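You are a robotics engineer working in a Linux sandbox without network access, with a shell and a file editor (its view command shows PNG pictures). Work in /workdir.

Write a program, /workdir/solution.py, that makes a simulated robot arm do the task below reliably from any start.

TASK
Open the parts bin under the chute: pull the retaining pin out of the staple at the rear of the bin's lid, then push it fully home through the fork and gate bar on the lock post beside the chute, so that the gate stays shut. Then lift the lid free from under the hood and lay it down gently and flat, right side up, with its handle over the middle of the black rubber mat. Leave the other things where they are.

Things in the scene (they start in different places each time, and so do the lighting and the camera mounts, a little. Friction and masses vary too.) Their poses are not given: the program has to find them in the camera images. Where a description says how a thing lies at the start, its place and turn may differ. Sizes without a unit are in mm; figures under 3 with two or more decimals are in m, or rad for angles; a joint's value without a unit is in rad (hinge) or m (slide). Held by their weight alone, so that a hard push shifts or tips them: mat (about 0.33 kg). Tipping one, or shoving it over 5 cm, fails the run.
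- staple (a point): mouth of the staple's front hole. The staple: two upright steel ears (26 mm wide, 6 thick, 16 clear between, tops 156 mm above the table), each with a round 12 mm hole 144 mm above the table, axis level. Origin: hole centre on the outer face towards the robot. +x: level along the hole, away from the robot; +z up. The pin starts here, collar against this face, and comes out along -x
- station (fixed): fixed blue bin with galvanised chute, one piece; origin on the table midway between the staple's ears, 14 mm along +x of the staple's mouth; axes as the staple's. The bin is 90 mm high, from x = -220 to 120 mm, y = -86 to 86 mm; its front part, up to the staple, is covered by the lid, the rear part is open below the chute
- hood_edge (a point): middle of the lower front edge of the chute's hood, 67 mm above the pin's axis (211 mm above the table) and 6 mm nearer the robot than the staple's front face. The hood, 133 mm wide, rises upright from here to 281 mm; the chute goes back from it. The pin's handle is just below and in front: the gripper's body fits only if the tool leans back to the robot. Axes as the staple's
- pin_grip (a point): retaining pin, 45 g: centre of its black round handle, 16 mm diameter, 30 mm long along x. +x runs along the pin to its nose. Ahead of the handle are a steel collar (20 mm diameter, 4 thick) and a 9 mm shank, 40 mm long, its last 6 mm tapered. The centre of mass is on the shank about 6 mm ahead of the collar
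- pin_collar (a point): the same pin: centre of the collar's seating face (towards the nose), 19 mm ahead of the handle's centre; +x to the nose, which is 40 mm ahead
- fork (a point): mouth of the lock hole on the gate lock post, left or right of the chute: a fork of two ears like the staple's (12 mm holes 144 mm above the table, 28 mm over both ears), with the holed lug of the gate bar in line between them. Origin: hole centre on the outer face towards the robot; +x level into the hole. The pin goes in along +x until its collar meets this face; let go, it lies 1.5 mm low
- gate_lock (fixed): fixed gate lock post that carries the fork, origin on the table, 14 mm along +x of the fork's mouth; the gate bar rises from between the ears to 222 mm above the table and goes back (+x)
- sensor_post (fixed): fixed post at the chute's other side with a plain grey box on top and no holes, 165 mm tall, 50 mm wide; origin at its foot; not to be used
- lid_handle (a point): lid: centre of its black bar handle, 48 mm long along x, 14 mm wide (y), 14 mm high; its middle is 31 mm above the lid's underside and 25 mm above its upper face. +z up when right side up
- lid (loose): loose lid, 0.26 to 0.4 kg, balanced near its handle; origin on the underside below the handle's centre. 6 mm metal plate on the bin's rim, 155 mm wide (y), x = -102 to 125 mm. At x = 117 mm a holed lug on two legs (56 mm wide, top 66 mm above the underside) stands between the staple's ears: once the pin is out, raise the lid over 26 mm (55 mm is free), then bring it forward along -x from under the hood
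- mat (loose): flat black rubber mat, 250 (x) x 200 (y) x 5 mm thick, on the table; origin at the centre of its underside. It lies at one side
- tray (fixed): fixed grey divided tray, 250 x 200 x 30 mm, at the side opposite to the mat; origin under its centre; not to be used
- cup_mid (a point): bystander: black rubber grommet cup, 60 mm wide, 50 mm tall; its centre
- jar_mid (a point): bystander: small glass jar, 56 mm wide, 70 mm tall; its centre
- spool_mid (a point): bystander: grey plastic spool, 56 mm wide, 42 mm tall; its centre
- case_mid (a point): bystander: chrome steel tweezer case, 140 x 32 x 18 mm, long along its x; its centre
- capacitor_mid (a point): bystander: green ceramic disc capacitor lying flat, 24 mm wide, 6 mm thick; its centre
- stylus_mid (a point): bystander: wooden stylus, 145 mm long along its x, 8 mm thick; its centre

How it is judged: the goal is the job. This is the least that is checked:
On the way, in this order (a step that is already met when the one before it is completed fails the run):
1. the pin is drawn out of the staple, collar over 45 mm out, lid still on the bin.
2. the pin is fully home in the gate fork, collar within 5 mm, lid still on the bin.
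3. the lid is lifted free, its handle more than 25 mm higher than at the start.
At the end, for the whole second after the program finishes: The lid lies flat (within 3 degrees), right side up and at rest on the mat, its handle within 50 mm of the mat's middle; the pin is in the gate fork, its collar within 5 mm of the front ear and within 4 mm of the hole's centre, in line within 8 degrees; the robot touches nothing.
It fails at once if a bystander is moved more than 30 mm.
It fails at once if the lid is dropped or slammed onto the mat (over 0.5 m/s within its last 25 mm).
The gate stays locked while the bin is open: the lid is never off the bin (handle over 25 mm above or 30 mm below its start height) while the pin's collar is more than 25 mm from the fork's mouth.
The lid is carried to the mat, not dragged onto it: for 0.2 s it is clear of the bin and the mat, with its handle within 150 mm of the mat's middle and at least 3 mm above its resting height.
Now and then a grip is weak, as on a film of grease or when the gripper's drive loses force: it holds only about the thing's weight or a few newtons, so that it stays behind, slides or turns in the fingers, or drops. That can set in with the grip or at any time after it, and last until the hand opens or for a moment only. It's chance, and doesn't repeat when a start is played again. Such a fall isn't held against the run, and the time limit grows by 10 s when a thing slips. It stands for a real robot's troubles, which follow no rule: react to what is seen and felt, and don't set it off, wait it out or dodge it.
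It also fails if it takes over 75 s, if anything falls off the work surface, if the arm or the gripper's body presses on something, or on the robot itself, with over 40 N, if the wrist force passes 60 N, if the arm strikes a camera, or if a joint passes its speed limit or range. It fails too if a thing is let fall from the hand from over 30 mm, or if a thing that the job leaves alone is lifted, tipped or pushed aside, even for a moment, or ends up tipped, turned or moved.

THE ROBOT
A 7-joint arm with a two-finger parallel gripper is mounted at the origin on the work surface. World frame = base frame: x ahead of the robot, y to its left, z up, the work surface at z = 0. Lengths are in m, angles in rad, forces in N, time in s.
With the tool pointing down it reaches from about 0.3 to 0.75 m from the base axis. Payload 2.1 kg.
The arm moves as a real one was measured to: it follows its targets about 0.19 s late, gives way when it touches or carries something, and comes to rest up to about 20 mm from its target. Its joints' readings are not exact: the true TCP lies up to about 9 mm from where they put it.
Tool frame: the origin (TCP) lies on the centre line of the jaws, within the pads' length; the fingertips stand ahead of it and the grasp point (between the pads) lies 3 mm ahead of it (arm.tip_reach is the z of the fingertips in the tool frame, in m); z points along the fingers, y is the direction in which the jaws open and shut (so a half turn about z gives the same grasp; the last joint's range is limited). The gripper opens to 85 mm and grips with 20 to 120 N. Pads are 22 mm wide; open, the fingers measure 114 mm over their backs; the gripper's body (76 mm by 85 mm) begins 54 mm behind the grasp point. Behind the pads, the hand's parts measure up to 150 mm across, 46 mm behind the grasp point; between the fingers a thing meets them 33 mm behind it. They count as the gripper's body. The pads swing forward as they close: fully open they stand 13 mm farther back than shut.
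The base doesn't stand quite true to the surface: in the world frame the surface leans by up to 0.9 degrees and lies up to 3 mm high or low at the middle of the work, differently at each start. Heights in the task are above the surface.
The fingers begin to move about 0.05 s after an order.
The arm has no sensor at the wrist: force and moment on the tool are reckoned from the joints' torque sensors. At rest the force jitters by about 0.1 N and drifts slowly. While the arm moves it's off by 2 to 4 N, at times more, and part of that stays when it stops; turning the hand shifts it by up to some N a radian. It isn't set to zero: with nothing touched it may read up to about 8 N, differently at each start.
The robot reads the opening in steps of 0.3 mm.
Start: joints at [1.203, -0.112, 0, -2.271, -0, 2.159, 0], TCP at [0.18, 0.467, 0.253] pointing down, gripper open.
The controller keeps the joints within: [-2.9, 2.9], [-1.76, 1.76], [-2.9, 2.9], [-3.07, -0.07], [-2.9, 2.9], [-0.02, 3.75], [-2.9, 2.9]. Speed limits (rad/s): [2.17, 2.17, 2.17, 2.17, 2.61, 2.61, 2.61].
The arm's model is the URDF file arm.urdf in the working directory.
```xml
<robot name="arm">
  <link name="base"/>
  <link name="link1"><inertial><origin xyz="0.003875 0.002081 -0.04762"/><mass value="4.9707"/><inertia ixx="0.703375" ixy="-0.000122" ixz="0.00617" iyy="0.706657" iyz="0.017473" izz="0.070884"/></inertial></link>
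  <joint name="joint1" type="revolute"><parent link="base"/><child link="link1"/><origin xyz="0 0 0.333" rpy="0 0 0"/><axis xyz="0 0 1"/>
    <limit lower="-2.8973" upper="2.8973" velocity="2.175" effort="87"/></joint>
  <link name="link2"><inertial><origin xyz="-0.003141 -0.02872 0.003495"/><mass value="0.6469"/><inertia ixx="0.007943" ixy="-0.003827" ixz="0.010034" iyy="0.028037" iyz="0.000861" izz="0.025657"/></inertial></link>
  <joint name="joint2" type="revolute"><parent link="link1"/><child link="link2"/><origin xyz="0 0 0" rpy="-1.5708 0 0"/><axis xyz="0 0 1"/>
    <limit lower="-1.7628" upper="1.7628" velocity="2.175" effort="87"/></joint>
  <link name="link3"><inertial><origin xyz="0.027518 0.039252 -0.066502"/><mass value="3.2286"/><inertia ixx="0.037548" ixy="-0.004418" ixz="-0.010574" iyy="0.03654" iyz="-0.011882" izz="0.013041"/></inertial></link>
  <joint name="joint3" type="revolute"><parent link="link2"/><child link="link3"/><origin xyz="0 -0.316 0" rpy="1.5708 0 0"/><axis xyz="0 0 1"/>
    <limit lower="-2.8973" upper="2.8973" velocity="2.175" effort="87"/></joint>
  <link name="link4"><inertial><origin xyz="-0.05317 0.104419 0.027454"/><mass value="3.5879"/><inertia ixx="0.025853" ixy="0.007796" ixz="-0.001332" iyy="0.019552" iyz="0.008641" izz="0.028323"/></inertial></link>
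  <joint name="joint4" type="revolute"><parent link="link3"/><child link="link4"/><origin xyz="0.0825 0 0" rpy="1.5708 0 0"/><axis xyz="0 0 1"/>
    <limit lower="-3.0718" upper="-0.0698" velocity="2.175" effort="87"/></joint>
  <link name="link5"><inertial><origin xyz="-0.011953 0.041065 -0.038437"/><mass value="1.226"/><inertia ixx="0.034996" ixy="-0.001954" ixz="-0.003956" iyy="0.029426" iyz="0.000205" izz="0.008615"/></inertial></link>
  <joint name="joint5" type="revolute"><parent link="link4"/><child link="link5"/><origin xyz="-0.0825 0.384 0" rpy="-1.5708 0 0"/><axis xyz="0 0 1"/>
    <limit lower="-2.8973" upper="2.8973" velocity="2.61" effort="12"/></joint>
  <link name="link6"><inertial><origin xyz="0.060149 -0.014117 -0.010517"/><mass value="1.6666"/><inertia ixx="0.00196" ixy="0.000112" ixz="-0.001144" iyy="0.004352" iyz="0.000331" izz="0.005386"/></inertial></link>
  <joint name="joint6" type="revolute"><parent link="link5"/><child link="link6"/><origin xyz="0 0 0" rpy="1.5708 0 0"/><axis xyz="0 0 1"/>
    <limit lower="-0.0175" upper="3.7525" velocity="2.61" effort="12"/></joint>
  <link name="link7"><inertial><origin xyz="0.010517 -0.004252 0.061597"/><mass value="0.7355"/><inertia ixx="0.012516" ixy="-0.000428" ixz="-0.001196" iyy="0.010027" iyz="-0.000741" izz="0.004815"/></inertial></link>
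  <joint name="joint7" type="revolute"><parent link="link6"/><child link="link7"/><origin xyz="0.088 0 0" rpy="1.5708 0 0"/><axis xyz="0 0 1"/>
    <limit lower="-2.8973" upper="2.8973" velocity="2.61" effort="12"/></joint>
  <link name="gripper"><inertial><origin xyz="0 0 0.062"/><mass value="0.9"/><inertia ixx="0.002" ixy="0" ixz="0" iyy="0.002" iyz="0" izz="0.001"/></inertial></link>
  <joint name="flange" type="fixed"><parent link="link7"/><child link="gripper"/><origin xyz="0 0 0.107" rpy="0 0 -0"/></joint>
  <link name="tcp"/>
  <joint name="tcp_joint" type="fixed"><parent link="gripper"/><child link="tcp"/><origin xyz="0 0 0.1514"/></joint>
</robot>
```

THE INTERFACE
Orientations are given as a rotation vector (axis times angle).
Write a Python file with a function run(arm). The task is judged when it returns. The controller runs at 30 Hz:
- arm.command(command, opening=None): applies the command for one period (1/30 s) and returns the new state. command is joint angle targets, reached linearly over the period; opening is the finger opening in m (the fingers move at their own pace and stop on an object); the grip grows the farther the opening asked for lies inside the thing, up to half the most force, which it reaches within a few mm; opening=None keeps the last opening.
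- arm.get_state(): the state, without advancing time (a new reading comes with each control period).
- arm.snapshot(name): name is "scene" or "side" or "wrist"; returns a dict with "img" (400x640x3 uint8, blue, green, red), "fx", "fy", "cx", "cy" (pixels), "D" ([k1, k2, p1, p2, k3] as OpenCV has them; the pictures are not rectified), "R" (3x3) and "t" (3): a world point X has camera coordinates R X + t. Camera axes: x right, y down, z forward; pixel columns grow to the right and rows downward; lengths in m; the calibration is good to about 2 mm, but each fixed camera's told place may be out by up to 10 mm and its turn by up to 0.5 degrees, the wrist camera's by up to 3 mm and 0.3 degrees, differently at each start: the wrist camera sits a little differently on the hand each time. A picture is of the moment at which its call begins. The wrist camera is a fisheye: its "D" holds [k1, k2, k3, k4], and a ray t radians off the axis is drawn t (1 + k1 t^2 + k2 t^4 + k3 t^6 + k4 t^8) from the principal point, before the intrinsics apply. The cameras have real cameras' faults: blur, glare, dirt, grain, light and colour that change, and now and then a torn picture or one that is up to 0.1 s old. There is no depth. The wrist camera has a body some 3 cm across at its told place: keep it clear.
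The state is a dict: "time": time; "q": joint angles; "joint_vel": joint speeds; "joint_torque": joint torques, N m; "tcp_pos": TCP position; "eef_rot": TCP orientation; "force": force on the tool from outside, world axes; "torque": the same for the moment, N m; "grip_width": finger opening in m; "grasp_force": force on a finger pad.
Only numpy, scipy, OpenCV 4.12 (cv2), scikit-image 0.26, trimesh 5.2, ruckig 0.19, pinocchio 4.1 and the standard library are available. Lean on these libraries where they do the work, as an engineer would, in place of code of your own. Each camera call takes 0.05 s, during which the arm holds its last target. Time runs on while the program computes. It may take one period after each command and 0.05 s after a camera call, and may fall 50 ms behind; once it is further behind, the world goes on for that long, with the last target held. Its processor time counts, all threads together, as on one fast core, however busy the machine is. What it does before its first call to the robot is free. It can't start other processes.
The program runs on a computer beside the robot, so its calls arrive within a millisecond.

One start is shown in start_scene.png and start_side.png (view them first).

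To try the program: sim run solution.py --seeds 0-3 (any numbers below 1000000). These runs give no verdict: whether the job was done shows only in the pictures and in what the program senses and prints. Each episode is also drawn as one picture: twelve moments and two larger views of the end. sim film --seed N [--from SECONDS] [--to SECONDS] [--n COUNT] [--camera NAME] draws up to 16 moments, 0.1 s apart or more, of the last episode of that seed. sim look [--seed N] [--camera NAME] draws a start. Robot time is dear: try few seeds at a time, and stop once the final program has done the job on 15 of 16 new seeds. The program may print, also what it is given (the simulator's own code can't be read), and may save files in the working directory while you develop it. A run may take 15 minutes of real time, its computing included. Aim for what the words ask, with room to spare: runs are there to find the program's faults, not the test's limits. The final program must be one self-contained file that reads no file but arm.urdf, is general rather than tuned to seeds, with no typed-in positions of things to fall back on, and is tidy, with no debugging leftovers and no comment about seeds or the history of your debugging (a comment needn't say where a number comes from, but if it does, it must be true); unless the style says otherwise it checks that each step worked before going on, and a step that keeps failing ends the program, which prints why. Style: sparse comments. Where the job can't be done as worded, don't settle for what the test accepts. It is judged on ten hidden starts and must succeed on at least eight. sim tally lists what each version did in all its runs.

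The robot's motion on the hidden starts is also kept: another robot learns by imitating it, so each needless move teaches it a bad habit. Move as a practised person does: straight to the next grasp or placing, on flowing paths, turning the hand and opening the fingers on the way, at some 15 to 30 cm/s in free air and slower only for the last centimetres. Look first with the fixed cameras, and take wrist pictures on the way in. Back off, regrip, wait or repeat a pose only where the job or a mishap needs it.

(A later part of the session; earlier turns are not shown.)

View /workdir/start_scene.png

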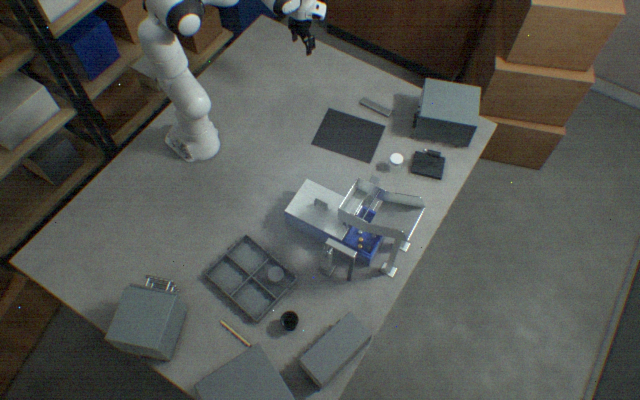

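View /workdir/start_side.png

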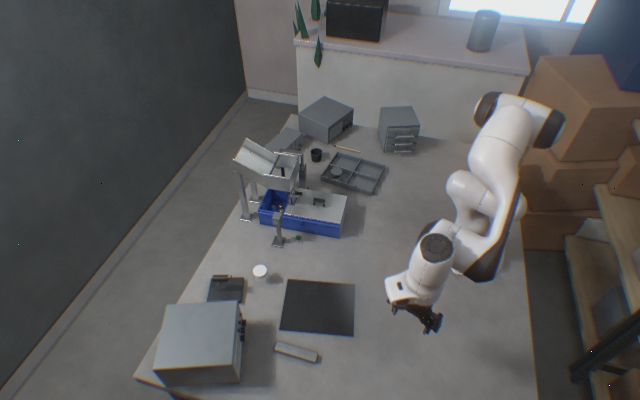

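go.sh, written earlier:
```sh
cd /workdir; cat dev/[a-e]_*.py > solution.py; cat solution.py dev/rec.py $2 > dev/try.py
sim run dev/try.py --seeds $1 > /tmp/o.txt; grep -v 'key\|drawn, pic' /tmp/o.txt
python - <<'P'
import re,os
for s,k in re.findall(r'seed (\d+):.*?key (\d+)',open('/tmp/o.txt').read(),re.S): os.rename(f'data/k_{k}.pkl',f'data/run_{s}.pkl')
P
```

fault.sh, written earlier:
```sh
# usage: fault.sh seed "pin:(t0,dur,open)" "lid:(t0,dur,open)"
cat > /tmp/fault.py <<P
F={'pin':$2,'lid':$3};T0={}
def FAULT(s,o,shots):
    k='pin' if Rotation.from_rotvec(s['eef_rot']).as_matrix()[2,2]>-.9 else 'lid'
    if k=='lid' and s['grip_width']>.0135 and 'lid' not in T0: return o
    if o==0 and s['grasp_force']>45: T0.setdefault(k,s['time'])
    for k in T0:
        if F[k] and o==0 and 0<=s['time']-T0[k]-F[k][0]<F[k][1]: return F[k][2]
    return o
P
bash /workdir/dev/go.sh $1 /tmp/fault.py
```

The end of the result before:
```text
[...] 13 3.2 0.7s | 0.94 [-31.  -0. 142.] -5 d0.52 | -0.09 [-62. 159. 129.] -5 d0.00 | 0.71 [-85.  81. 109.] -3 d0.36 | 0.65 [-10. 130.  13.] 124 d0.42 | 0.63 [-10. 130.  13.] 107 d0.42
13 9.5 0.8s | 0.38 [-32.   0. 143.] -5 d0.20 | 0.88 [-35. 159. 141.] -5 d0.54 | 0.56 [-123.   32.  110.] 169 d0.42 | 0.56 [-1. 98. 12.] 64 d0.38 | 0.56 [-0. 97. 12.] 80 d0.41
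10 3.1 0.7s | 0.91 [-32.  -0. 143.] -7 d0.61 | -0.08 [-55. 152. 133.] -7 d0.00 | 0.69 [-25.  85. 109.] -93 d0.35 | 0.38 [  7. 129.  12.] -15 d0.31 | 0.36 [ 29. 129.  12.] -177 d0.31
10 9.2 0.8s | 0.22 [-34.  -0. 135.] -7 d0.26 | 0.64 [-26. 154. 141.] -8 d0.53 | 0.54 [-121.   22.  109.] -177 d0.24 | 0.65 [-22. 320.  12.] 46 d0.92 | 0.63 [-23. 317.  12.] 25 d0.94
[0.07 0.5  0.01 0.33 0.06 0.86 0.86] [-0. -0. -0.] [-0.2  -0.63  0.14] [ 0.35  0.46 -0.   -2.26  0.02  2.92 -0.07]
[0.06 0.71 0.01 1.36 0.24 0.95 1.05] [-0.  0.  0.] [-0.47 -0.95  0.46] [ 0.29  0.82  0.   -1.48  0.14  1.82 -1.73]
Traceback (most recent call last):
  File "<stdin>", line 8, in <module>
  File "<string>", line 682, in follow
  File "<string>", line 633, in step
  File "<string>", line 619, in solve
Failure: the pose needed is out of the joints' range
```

```bash
cd /workdir && wc -l dev/[a-e]_*.py && cat dev/a_head.py dev/b_fixed.py
```

```bash
cd /workdir && cat dev/c_track.py
```

```bash
cd /workdir && cat dev/d_arm.py
```

```bash
cd /workdir && cat dev/e_job.py; cat dev/go.sh dev/fault.sh dev/rec.py; sim tally
```

```text
   74 dev/a_head.py
   67 dev/b_fixed.py
  386 dev/c_track.py
  207 dev/d_arm.py
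  489 dev/e_job.py
 1223 total
"""Move the retaining pin from the bin's staple to the gate fork, then lay the lid on the mat."""
import cv2
import numpy as np
import pinocchio
from scipy.spatial.transform import Rotation

cv2.setNumThreads(1)
MM = 1e-3
TICK = 1 / 30


class Failure(Exception):
    """The job cannot go on."""


class Mishap(Exception):
    """A step went wrong and can be tried again."""


def euler(roll, pitch, yaw):
    return pinocchio.rpy.rpyToMatrix(float(roll), float(pitch), float(yaw))


def heading(rot):
    return np.arctan2(rot[1, 0], rot[0, 0])


def wrap(angle):
    return (angle + np.pi) % (2 * np.pi) - np.pi


def grid(*axes):
    return np.stack(np.meshgrid(*axes, indexing="ij"), -1).reshape(-1, len(axes))


def place(poses, points):
    """Points of a thing at each of several (x, y, yaw) poses."""
    x, y, yaw = np.atleast_2d(poses).T[:, :, None]
    c, s = np.cos(yaw), np.sin(yaw)
    px, py, pz = points.T
    return np.stack([x + c * px - s * py, y + s * px + c * py, 0 * x + pz], -1)


def eye(cam):
    return -cam["R"].T @ cam["t"]


def project(cam, points):
    c = points @ cam["R"].T + cam["t"]
    k = cam["D"]
    if len(k) == 4:
        r = np.hypot(c[..., 0], c[..., 1]) + 1e-12
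        t = np.arctan2(r, c[..., 2])
        t2 = t * t
        scale = t * (1 + t2 * (k[0] + t2 * (k[1] + t2 * (k[2] + t2 * k[3])))) / r
    else:
        r2 = (c[..., 0] ** 2 + c[..., 1] ** 2) / c[..., 2] ** 2
        scale = (1 + r2 * (k[0] + r2 * (k[1] + r2 * k[4]))) / c[..., 2]
    return c[..., :2] * scale[..., None] * [cam["fx"], cam["fy"]] + [cam["cx"], cam["cy"]]


def sight_lines(cam, uv):
    matrix = np.array([[cam["fx"], 0, cam["cx"]], [0, cam["fy"], cam["cy"]], [0, 0, 1]])
    flat = cv2.fisheye.undistortPoints(uv.reshape(-1, 1, 2), matrix, np.array(cam["D"]))[:, 0]
    return np.c_[flat, np.ones(len(flat))] @ cam["R"]


def sample(image, uv):
    flat = uv.astype(np.float32).reshape(-1, uv.shape[-2], 2)
    out = np.vstack([cv2.remap(image, part, None, cv2.INTER_LINEAR, borderMode=cv2.BORDER_REPLICATE)
                     for part in np.array_split(flat, len(flat) // 30000 + 1)])
    return out.reshape(uv.shape[:-1] + image.shape[2:])


# ---------------------------------------------------------------- fixed cameras

def best_pose(score, poses, steps=(.012, .006, .003, .0015), keep=20):
    """Ever finer grids about the best few of the (x, y, yaw) poses."""
    for step in steps:
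        best = poses[np.argsort(-score(poses))[:keep]]
        poses = (best[:, None] + grid(*[(-1, 0, 1)] * 3) * [step, step, 5 * step]).reshape(-1, 3)
    scores = score(poses)
    return poses[scores.argmax()], scores.max()


def blueness(img):
    f = cv2.GaussianBlur(img, (0, 0), .8).astype(np.float32)
    grey = np.median(f[::4, ::4].reshape(-1, 3), 0)
    blue, red = f[..., 0] * grey.mean() / grey[0], f[..., 2] * grey.mean() / grey[2]
    return np.clip(((blue - red) / (blue + red + 12) - .08) / .2, 0, 1)


def find_station(cams):
    """The pose at which the bin's near wall is blue, and what surrounds it is not."""
    views = []
    for cam in cams:
        side = np.sign(eye(cam)[1])
        xs, wall = np.linspace(-.212, .112, 14), [side * .0775]
        inside = grid(xs, wall, [.01, .045, .078])
        ends = [-.236] if side < 0 else [.136]
        outside = np.vstack([grid(xs, wall, [-.014]), grid(xs[:9], [side * .06], [.096]),
                             grid([-.24], np.linspace(-.06, .06, 5), [.096 * (side < 0)]),
                             grid(ends, wall, np.linspace(.01, .08, 6))])
        views.append((cam, blueness(cam["img"]), inside, outside))

    def score(poses):
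        return sum(sample(blue, project(cam, place(poses, inside))).mean(1)
                   - sample(blue, project(cam, place(poses, outside))).mean(1)
                   for cam, blue, inside, outside in views)

    pose, fit = best_pose(score, grid(np.arange(.45, .82, .02), np.arange(-.2, .21, .014), np.arange(-.5, .51, .08)))
    return pose if fit > .5 else None


def outline(half_x, half_y, count, z=0.):
    along = np.linspace(-.85, .85, count)
    return np.vstack([grid(along * half_x, [-half_y, half_y], [z]), grid([-half_x, half_x], along * half_y, [z])])


def find_mat(cams, cell=.005):
    """The 250 x 200 mm patch of the table that is evenly darker than what surrounds it."""
    xs, ys = np.arange(0, .95, cell), np.arange(-.8, .8, cell)
    table = grid(xs, ys, [.005]).reshape(len(xs), len(ys), 3)
    plans = [np.log(sample(cv2.cvtColor(c["img"], cv2.COLOR_BGR2GRAY), project(c, table)) + np.float32(8))
             for c in cams]
    plan = cv2.GaussianBlur(np.dstack(plans), (0, 0), .8)
    inner, outer = outline(.115, .09, 4), outline(.135, .11, 4)
    middle = grid([-.06, 0, .06], [-.045, 0, .045], [0])

    def score(poses):
        uv = (place(poses, np.vstack([inner, outer, middle]))[..., 1::-1] - [ys[0], xs[0]]) / cell
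        inside, outside, core = np.split(sample(plan, uv), [len(inner), 2 * len(inner)], 1)
        rim = np.tanh(outside - inside).mean(1)
        return (rim + np.tanh(outside.mean(1, keepdims=True) - core).mean(1)).sum(1)

    sides = np.arange(.18, .62, .025)
    pose, fit = best_pose(score, grid(np.arange(.2, .76, .025), np.r_[-sides, sides], np.arange(-1.5, 1.6, .25)))
    pose[2] = (pose[2] + np.pi / 2) % np.pi - np.pi / 2
    return pose if fit > .9 else None
```

```text
# ---------------------------------------------------------------- wrist camera

BIN, LID, GATE, PIN = range(4)


def line(a, b, count, mirror=False):
    """Rows of (midpoint, half length vector) for pieces of a straight edge given in mm."""
    a, b = np.array(a) * MM, np.array(b) * MM
    rows = np.array([np.r_[a + (b - a) * (i + .5) / count, (b - a) / count / 2] for i in range(count)])
    return np.vstack([rows, rows * [1, -1, 1, 1, -1, 1]]) if mirror else rows


def arc(x, z, radius, count, start=0., stop=2 * np.pi):
    """The same for an arc about an axis along x, from +y towards +z."""
    step = (stop - start) / count
    angles = start + step * (np.arange(count) + .5)
    c, s = radius * np.cos(angles), radius * np.sin(angles)
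    return np.c_[x + 0 * c, c, z + s, 0 * c, -s * step / 4, c * step / 4] * MM


# Shapes in the station's frame; the gate's are about its own foot.
BOXES = {
    BIN: [(-220, 120, -77.5, 77.5, 0, 90), (-14, -8, -13, 13, 90, 156)],
    LID: [(-219, 8, -77.5, 77.5, 90, 96), (-141, -93, -7, 7, 114, 128), (-141, -131, -7, 7, 96, 114),
          (-103, -93, -7, 7, 96, 114), (-3, 3, -28, 28, 96, 156)],
    GATE: [(-18, 18, -25, 25, 0, 4), (-14, 14, -13, 13, 4, 120), (-14, -8, -13, 13, 120, 156),
           (-3, 3, -11, 11, 132, 222), (87, 100, -9, 9, 0, 216)],
    PIN: [(-47, -18, -7, 7, 135.5, 149.5)],
}
GATE_COLUMN = np.vstack([line((-18, -23, 3), (-18, 23, 3), 3), line((-16, 25, 4), (16, 25, 4), 2, True),
                         line((-14, 13, 10), (-14, 13, 120), 8, True), line((14, 13, 10), (14, 13, 118), 6, True)])
GATE_MARKS = np.vstack([line((-14, 13, 122), (-14, 13, 155), 3, True), line((-14, -11, 120), (-14, 11, 120), 2),
                        line((-14, -11, 156), (-14, 11, 156), 3), line((-3, 11, 162), (-3, 11, 215), 3, True),
                        line((87, 9, 5), (87, 9, 200), 7, True), arc(-14, 144, 6, 14)])
EDGES = {
    BIN: np.vstack([line((-220, -75, 0), (-220, 75, 0), 8), line((-220, 77.5, 4), (-220, 77.5, 70), 4, True),
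                    line((120, -75, 90), (120, 75, 90), 8), line((-14, 13, 98), (-14, 13, 155), 5, True),
                    line((-14, -12, 156), (-14, 12, 156), 3)]),
    LID: np.vstack([line((-219, -75, 93), (-219, 75, 93), 8), line((-215, 77.5, 96), (5, 77.5, 96), 12, True),
                    line((8, 32, 96), (8, 75, 96), 4, True), line((-20, -20, 96), (-20, 20, 96), 4),
                    line((-3, 28, 100), (-3, 28, 154), 4, True), line((-140, 7, 127), (-94, 7, 127), 5, True),
                    line((-93.5, -6, 127.5), (-93.5, 6, 127.5), 3), line((-141, 7, 98), (-141, 7, 127), 3, True),
                    line((-141, -6, 96), (-141, 6, 96), 2)]),
    GATE: np.vstack([GATE_COLUMN, GATE_MARKS]),
    PIN: arc(-48, 142.5, 8, 14),
}
PIN_HOME = np.array([-.033, 0, .1425])
LID_HOME = np.array([-.117, 0, .121])
GATE_OFFSET = .155
GATE_STEPS = grid(np.arange(-.024, .025, .003), np.arange(-.021, .022, .0015), np.arange(-.12, .13, .04))

# Loose things about their handles' centres. The pin's z is turned to the camera.
PIN_HELD = np.vstack([arc(-15, 0, 8, 14), arc(15, 0, 8.5, 8, .45, np.pi - .45)])
PIN_IN_HOLE = np.vstack([PIN_HELD, line((-14, 8, 0), (14, 8, 0), 4, True)])
PIN_LYING = np.vstack([arc(-15, 0, 8, 10), arc(15, 0, 8.5, 6, .45, np.pi - .45), line((-14, 8, 0), (14, 8, 0), 4, True),
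                       line((22, 4.5, 0), (53, 4.5, 0), 7, True), line((59, -2, 0), (59, 2, 0), 2)])
LID_SHAPE = np.vstack([line((-102, -75, -25), (-102, 75, -25), 10), line((-98, 77.5, -25), (122, 77.5, -25), 12, True),
                       line((125, 32, -25), (125, 75, -25), 3, True), line((-23, 7, 6), (23, 7, 6), 6, True),
                       line((23.5, -6, 6), (23.5, 6, 6), 2), line((-24, 7, -23), (-24, 7, 6), 2, True)])
MAT_SHAPE = np.vstack([line((-120, 100, 0), (120, 100, 0), 10, True),
                       line((-125, -95, 0), (-125, 95, 0), 8), line((125, -95, 0), (125, 95, 0), 8)])

# Upper outline of the gripper in the wrist picture, as (columns from the middle, row).
HAND_SHUT = np.array([(0, 223), (36, 223), (60, 248), (150, 260), (190, 308), (200, 400)])
HAND_OPEN = np.array([(0, 296), (22, 296), (25, 223), (55, 223), (80, 250), (130, 256), (200, 318), (210, 400)])


def in_view(cam, uv):
    column, row = np.abs(uv[..., 0] - 320), uv[..., 1]
    hand = HAND_OPEN if cam["opening"] > .025 else HAND_SHUT
    return (row > 6) & (column < 310) & (row < np.interp(column, *hand.T))


def edge_image(img):
    roots = cv2.LUT(img, np.sqrt(np.arange(256, dtype=np.float32) + 4))
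    return cv2.transform(roots, np.float32([[.25, .5, .25], [.35, 0, -.35]]))


def flow(cam, points):
    """How the points seem to move, per second of the picture's age."""
    return cam["velocity"] + np.cross(cam["spin"], points - eye(cam))


def edge_profiles(cam, points, halves, reach):
    """Edge strength (0 to 1) and slope across each piece of edge, and pixels across per metre moved."""
    uv = project(cam, points)
    along = project(cam, points + halves) - uv
    normal = along[:, ::-1] * [1, -1] / (np.linalg.norm(along, axis=1, keepdims=True) + 1e-9)
    across = np.arange(-reach - 1, reach + 2)[:, None] * normal[:, None, None]
    strip = uv[:, None, None] + np.linspace(-.8, .8, 5)[:, None, None] * along[:, None, None] + across
    values = sample(cam["edges"], strip).mean(1)
    slope = np.linalg.norm(values[:, 2:] - values[:, :-2], axis=-1)
    gain = ((project(cam, points + 1e-5 * np.eye(3)[:, None]) - uv) * normal).sum(-1).T / 1e-5
    return slope / (slope + 4 * np.median(slope) + .1), slope, gain


def search(strength, jac, cov, rounds=5, count=360):
    """Cross-entropy search for the change of state that lays the most edges on picture edges."""
    rng, width = np.random.default_rng(0), strength.shape[1]
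    root = np.linalg.cholesky(cov)
    shift = (jac @ root).astype(np.float32)
    mean, spread = np.zeros(len(cov)), np.eye(len(cov)) * 1.3
    rows = np.arange(len(jac)) * width
    for _ in range(rounds):
        z = mean + rng.standard_normal((count, len(cov))) @ spread.T
        z[0] = mean
        blur = np.clip(np.median(np.linalg.norm(shift @ spread, axis=1)) / 3, .6, 3)
        table = cv2.GaussianBlur(strength ** 2, (2 * int(3 * blur) + 1, 1), blur) * (1 + blur) / 2
        at = np.clip(z.astype(np.float32) @ shift.T + width / 2, 0, width - 1).astype(np.int32)
        score = table.ravel()[at + rows].sum(1) - .25 * (z ** 2).sum(1)
        elite = z[np.argsort(-score)[:count // 12]]
        mean = elite.mean(0)
        spread = np.linalg.cholesky(.8 * np.cov(elite.T) + .2 * spread @ spread.T)
    return root @ mean


def refine(strength, slope, jac, to_prior, cov):
    """Robust least squares on the nearest strong edge of each piece."""
    rows, reach = np.arange(len(jac)), strength.shape[1] // 2
    peaks = (strength * (slope >= cv2.dilate(slope, np.ones((1, 3)))))[:, 1:-1]
    prior_info = np.linalg.inv(cov)
    step = np.zeros(len(cov))
    for window in (3, 2.5, 2, 1.5, 1.2, 1.2):
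        expected = jac @ step
        near = np.exp(-.5 * ((np.arange(1 - reach, reach) - expected[:, None]) / window) ** 2)
        k = np.argmax(peaks * near, 1) + 1
        a, b, c = slope[rows, k - 1], slope[rows, k], slope[rows, k + 1]
        offset = k - reach + np.clip(.5 * (a - c) / np.minimum(a - 2 * b + c, -1e-6), -.5, .5)
        miss = offset - expected
        weight = 2 * peaks[rows, k - 1] ** 2 / (1 + (miss / window / .7) ** 2) ** 2
        info = prior_info + jac.T * weight @ jac
        step = np.linalg.solve(info, prior_info @ to_prior + jac.T @ (weight * offset))
    return step, info, (np.abs(miss) < 1.3) & (peaks[rows, k - 1] > .3)


def fit_edges(measure, cov, reach):
    """Change of state, its information matrix, and which pieces of edge were found."""
    strength, _, jac = measure(np.zeros(len(cov)), reach)
    rough = search(strength, jac, cov)
    step, info, found = refine(*measure(rough, 5), -rough, cov)
    return rough + step, info, found


class Tracker:
    """Kalman filter that fits the edges of the station and the gate to wrist pictures.

    State: the station's position and roll, pitch, yaw in the arm's own coordinates; (x, y, yaw)
    of the lid and of the gate in the station's frame; the age of the picture.
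    """

    SPREAD = np.array([.012, .012, .006, .012, .012, .04, .0005, .0005, .004, .002, .002, .02, .025])

    def __init__(self, station):
        self.x = np.r_[station[:2], 0, 0, 0, station[2], np.zeros(7)]
        self.cov = np.diag(self.SPREAD ** 2)
        self.parts = {BIN, LID, PIN}
        self.votes = np.zeros((2, len(GATE_STEPS)))
        self.rods = np.zeros(2)
        self.last_eye = None
        self.seen = dict.fromkeys(EDGES, 0.)

    def frame(self, part=BIN, x=None):
        x = self.x if x is None else x
        rot = euler(*x[3:6])
        if part in (BIN, PIN):
            return rot, x[:3]
        dx, dy, yaw = x[3 + 3 * part:6 + 3 * part]
        return rot @ euler(0, 0, yaw), x[:3] + rot @ [dx, dy, 0]

    def point(self, part, local):
        rot, origin = self.frame(part)
        return origin + rot @ local

    def local(self, part, point):
        rot, origin = self.frame(part)
        return (point - origin) @ rot

    def yaw(self, part=BIN):
        return heading(self.frame(part)[0])

    def visible(self, x, cam, part):
        rot, origin = self.frame(part, x)
        return self.in_sight(x, cam, EDGES[part][:, :3] @ rot.T + origin, self.parts | {part})

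    def in_sight(self, x, cam, points, parts):
        seen = in_view(cam, project(cam, points))
        for other in parts:
            rot, origin = self.frame(other, x)
            box = np.array(BOXES[other])[:, None] * MM
            start = (eye(cam) - origin) @ rot
            ray = (points - origin) @ rot - start + 1e-9
            a, b = (box[..., ::2] + .0006 - start) / ray, (box[..., 1::2] - .0006 - start) / ray
            enter, leave = np.minimum(a, b).max(-1), np.maximum(a, b).min(-1)
            seen &= ~((enter < leave) & (enter < .995) & (leave > 0)).any(0)
        return seen

    def measure(self, x, cam, edges, parts, reach):
        rots, origins = (np.array(a)[parts] for a in zip(*[self.frame(p, x) for p in EDGES]))
        arms, halves = np.einsum("nij,nkj->kni", rots, edges.reshape(-1, 2, 3))
        points = origins + arms
        drift = flow(cam, points)
        strength, slope, gain = edge_profiles(cam, points + x[-1] * drift, halves, reach)
        rot = euler(*x[3:6])
        axes = np.c_[rot[:, 0], euler(0, 0, x[5])[:, 1], [0, 0, 1]]
        own = np.c_[gain @ rot[:, :2], np.cross(arms, gain) @ rot[:, 2]]
        jac = np.c_[gain, np.cross(points - x[:3], gain) @ axes, own * (parts == LID)[:, None],
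                    own * (parts == GATE)[:, None], (gain * drift).sum(1)]
        return strength, slope, jac

    def widen(self):
        self.cov[:6, :6] += np.diag(self.SPREAD[:6] ** 2)

    def update(self, cam):
        moved = 0 if self.last_eye is None else np.linalg.norm(eye(cam) - self.last_eye)
        noise = np.r_[[.0003 + .015 * moved] * 3, [.001 + .02 * moved] * 3, 0, 0, 0, 1e-4, 4e-4, .001, .025]
        prior, cov = np.r_[self.x[:-1], .012], np.pad(self.cov[:-1, :-1], (0, 1)) + np.diag(noise ** 2)
        shown = {p: EDGES[p][self.visible(prior, cam, p)] for p in self.parts}
        edges, parts = np.vstack(list(shown.values())), np.repeat(list(shown), [len(e) for e in shown.values()])
        self.seen = dict.fromkeys(EDGES, 0.)
        if len(edges) < 20:
            return
        step, info, found = fit_edges(lambda d, reach: self.measure(prior + d, cam, edges, parts, reach), cov, 24)
        if found.mean() > .6:
            self.x, self.cov, self.last_eye = prior + step, np.linalg.inv(info), eye(cam)
            self.seen = {p: found[parts == p].sum() / max(8, (parts == p).sum()) for p in EDGES}
            if GATE not in self.parts:
                self.vote_for_gate(cam)

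    def rod_darkness(self, cam, side):
        """How much darker than both its sides the darkest upright strip behind a post is."""
        rot, origin = self.frame()
        strips = grid([.095], side * (GATE_OFFSET + np.arange(-.039, .04, .003)), np.arange(.015, .12, .01))
        points = (strips @ rot.T + origin).reshape(27, -1, 3)
        uv = project(cam, points + self.x[-1] * flow(cam, points))
        grey = np.log(sample(cam["edges"], uv)[..., 0])
        darker = (np.minimum(grey[:-12], grey[12:]) - grey[6:-6]) * in_view(cam, uv[6:-6])
        return max(darker.mean(1).max(), 0)

    def vote_for_gate(self, cam, reach=32):
        """The black rod tells the gate from the sensor post; the gate's edges tell its place."""
        weights = np.r_[[.4] * len(GATE_COLUMN), [1] * len(GATE_MARKS)]
        for k, side in enumerate((-1, 1)):
            x = np.r_[self.x[:9], 0, side * GATE_OFFSET, 0, self.x[-1]]
            shown = self.visible(x, cam, GATE)
            if shown.sum() < 15:
                continue
            self.rods[k] += self.rod_darkness(cam, side)
            strength, _, jac = self.measure(x, cam, EDGES[GATE][shown], np.full(shown.sum(), GATE), reach)
            table = cv2.GaussianBlur(strength ** 2, (5, 1), .8)
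            table -= table.mean(1, keepdims=True)
            at = np.clip(GATE_STEPS @ jac[:, 9:12].T + reach + .5, 0, 2 * reach).astype(np.int32)
            self.votes[k] += table.ravel()[at + np.arange(len(jac)) * (2 * reach + 1)] @ weights[shown]
        k = self.rods.argmax()
        if self.rods[k] > 2 * self.rods[1 - k] + .2 and self.votes[k].max() > 18:
            self.x[9:12] = GATE_STEPS[self.votes[k].argmax()] + [0, (2 * k - 1) * GATE_OFFSET, 0]
            self.parts.add(GATE)


def world():
    return np.eye(3), np.zeros(3)


class Thing:
    """A loose thing's edges and pose, relative to the frame that `parent()` gives."""

    def __init__(self, shape, origin, rot=np.eye(3), parent=world):
        self.shape, self.origin, self.rot, self.parent = shape, origin, rot, parent
        self.is_pin = any(shape is s for s in (PIN_HELD, PIN_IN_HOLE, PIN_LYING))

    def pose(self):
        rot, origin = self.parent()
        return rot @ self.rot, origin + rot @ self.origin

    def at(self, rot, origin, parent=None):
        parent = parent or self.parent
        parent_rot, parent_origin = parent()
        return Thing(self.shape, (origin - parent_origin) @ parent_rot, parent_rot.T @ rot, parent)

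    def shown(self, cam, uv):
        return in_view(cam, uv) | (self.shape is PIN_HELD)

    def fit(self, cam, spread, held=False, reach=16):
        """The thing as seen, within `spread` along and about its own axes; and the share of edges found."""
        rot, origin = self.pose()
        facing = roll_to_camera(cam, rot[None], origin[None])[0] if self.is_pin else np.eye(3)
        shape = self.shape[self.shown(cam, project(cam, self.shape[:, :3] @ (rot @ facing).T + origin))]
        if len(shape) < 12:
            return self, 0.

        def moved(d):
            return rot @ pinocchio.exp3(d[3:6]), origin + rot @ d[:3]

        def measure(d, reach):
            turned, centre = moved(d)
            arms, halves = shape.reshape(-1, 2, 3).transpose(1, 0, 2) @ (turned @ facing).T
            lag = .012 * (not held) * flow(cam, centre + arms)
            strength, slope, gain = edge_profiles(cam, centre + arms + lag, halves, reach)
            return strength, slope, np.c_[gain @ rot, np.cross(arms, gain) @ rot]

        step, _, found = fit_edges(measure, np.diag(np.square(spread) + 1e-10), reach)
        return self.at(*moved(step)), found.mean()

    def merit(self, cam, share, rots, origins):
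        if self.is_pin and self.shape is not PIN_HELD:
            return .6 * share + .4 * handle_contrast(cam, rots, origins)
        return share

    def confirm(self, cam, spread, held=False):
        thing, share = self.fit(cam, spread, held, 10)
        return thing, np.mean(self.merit(cam, share, *(a[None] for a in thing.pose())))

    def locate(self, cam, rots, origins, spread, held=False, tries=10):
        """Fit the thing from the most promising of many poses; the fits and their merits, best first."""
        turned = rots @ roll_to_camera(cam, rots, origins) if self.is_pin else rots
        uv, ends = (project(cam, p @ turned.transpose(0, 2, 1) + origins[:, None])
                    for p in (self.shape[:, :3], self.shape[:, :3] + self.shape[:, 3:]))
        along = ends - uv
        slant = np.rint(np.arctan2(along[..., 1], along[..., 0]) * 8 / np.pi).astype(int) % 8
        column, row = np.rint(np.clip(uv, 0, [639, 399])).astype(int).transpose(2, 0, 1)
        top, left = max(row.min() - 6, 0), max(column.min() - 6, 0)
        maps = slanted_edges(cam["edges"][top:row.max() + 7, left:column.max() + 7, 0])
        shown = self.shown(cam, uv)
        support = (maps[slant, row - top, column - left] * shown).sum(1)
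        scores = self.merit(cam, 2 * support / np.maximum(shown.sum(1), .7 * len(self.shape)), rots, origins)
        fits = []
        for _ in range(tries):
            i = scores.argmax()
            scores[(np.linalg.norm(origins - origins[i], axis=1) < .006) & ((rots * rots[i]).sum((1, 2)) > 2.96)] = -1
            fits.append(self.at(rots[i], origins[i]).confirm(cam, spread, held))
        return sorted(fits, key=lambda fit: -fit[1])


def slanted_edges(grey):
    """Edge strength in eight directions, spread by a pixel or two."""
    grey = cv2.GaussianBlur(grey, (0, 0), 1)
    gx, gy = cv2.Sobel(grey, -1, 1, 0) / 4, cv2.Sobel(grey, -1, 0, 1) / 4
    angles = np.arange(8, dtype=np.float32) * np.pi / 8
    maps = np.array([cv2.dilate(np.abs(gx * np.sin(a) - gy * np.cos(a)), np.ones((3, 3))) for a in angles])
    maps /= maps + .5
    return np.array([cv2.GaussianBlur(np.maximum(maps[k] - .7 * maps[k - 4], 0), (0, 0), 1.2) for k in range(8)])


def roll_to_camera(cam, rots, origins):
    _, y, z = np.einsum("nij,ni->jn", rots, eye(cam) - origins)
    return Rotation.from_rotvec(np.outer(np.arctan2(-y, z), [1, 0, 0])).as_matrix()


def handle_contrast(cam, rots, origins):
    """From -1 to 1: is the pin's handle darker than what lies on each of its four sides?"""
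    spots = np.vstack([grid([-11, -3], [-3, 0, 3], [0]), grid([-12, -7, -2, 3, 8, 12], [12], [0]),
                       grid([-12, -7, -2, 3, 8, 12], [-12], [0]), grid([-21, -24], [-3, 0, 3], [-6]),
                       grid([25, 30], [-8, 0, 8], [3])]) * MM
    turned = rots @ roll_to_camera(cam, rots, origins)
    uv = project(cam, spots @ turned.transpose(0, 2, 1) + origins[:, None])
    bright = np.log(cv2.GaussianBlur(cam["img"], (0, 0), .8).max(2) + np.float32(6))
    inside, *around = sample(bright, uv).reshape(-1, 5, 6).mean(2).T
    return np.tanh((np.min(around, 0) - inside) / .4)


def darkness(cam):
    """How much darker than its surroundings each pixel of a narrow dark patch is."""
    grey = cv2.GaussianBlur(np.log(cam["edges"][..., 0]), (0, 0), 1)
    return cv2.morphologyEx(grey, cv2.MORPH_BLACKHAT, np.ones((31, 31)))


def dark_spots(cam, heights, near, radius, cores=False):
    """Where the middles of dark patches would lie at each height; `cores` adds points all over them."""
    dark, spots = darkness(cam), [np.zeros((0, 2))]
    for level in (.1, .18, .3, .45):
        mask = cv2.erode((dark > level).astype(np.uint8), np.ones((5, 5)))
        _, _, stats, centres = cv2.connectedComponentsWithStats(mask)
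        spots.append(centres[1:][stats[1:, cv2.CC_STAT_AREA] > 20])
        if cores and level == .1:
            spots.append(np.argwhere(cv2.erode(mask, np.ones((3, 3)))[::4, ::4])[:, ::-1] * 4.)
    spots = np.vstack(spots)
    spots = spots[np.unique(np.rint(spots / 3), axis=0, return_index=True)[1]]
    rays, start = sight_lines(cam, spots[in_view(cam, spots)]), eye(cam)
    points = np.vstack([start + rays * (height - start[2]) / rays[:, 2:] for height in heights])
    return points[np.linalg.norm((points - near)[:, :2], axis=1) < radius]


def every_pose(origins, rolls, pitches, yaws):
    rots = Rotation.from_euler("xyz", grid(rolls, pitches, yaws)).as_matrix()
    return np.tile(rots, (len(origins), 1, 1)), np.repeat(origins, len(rots), 0)
```

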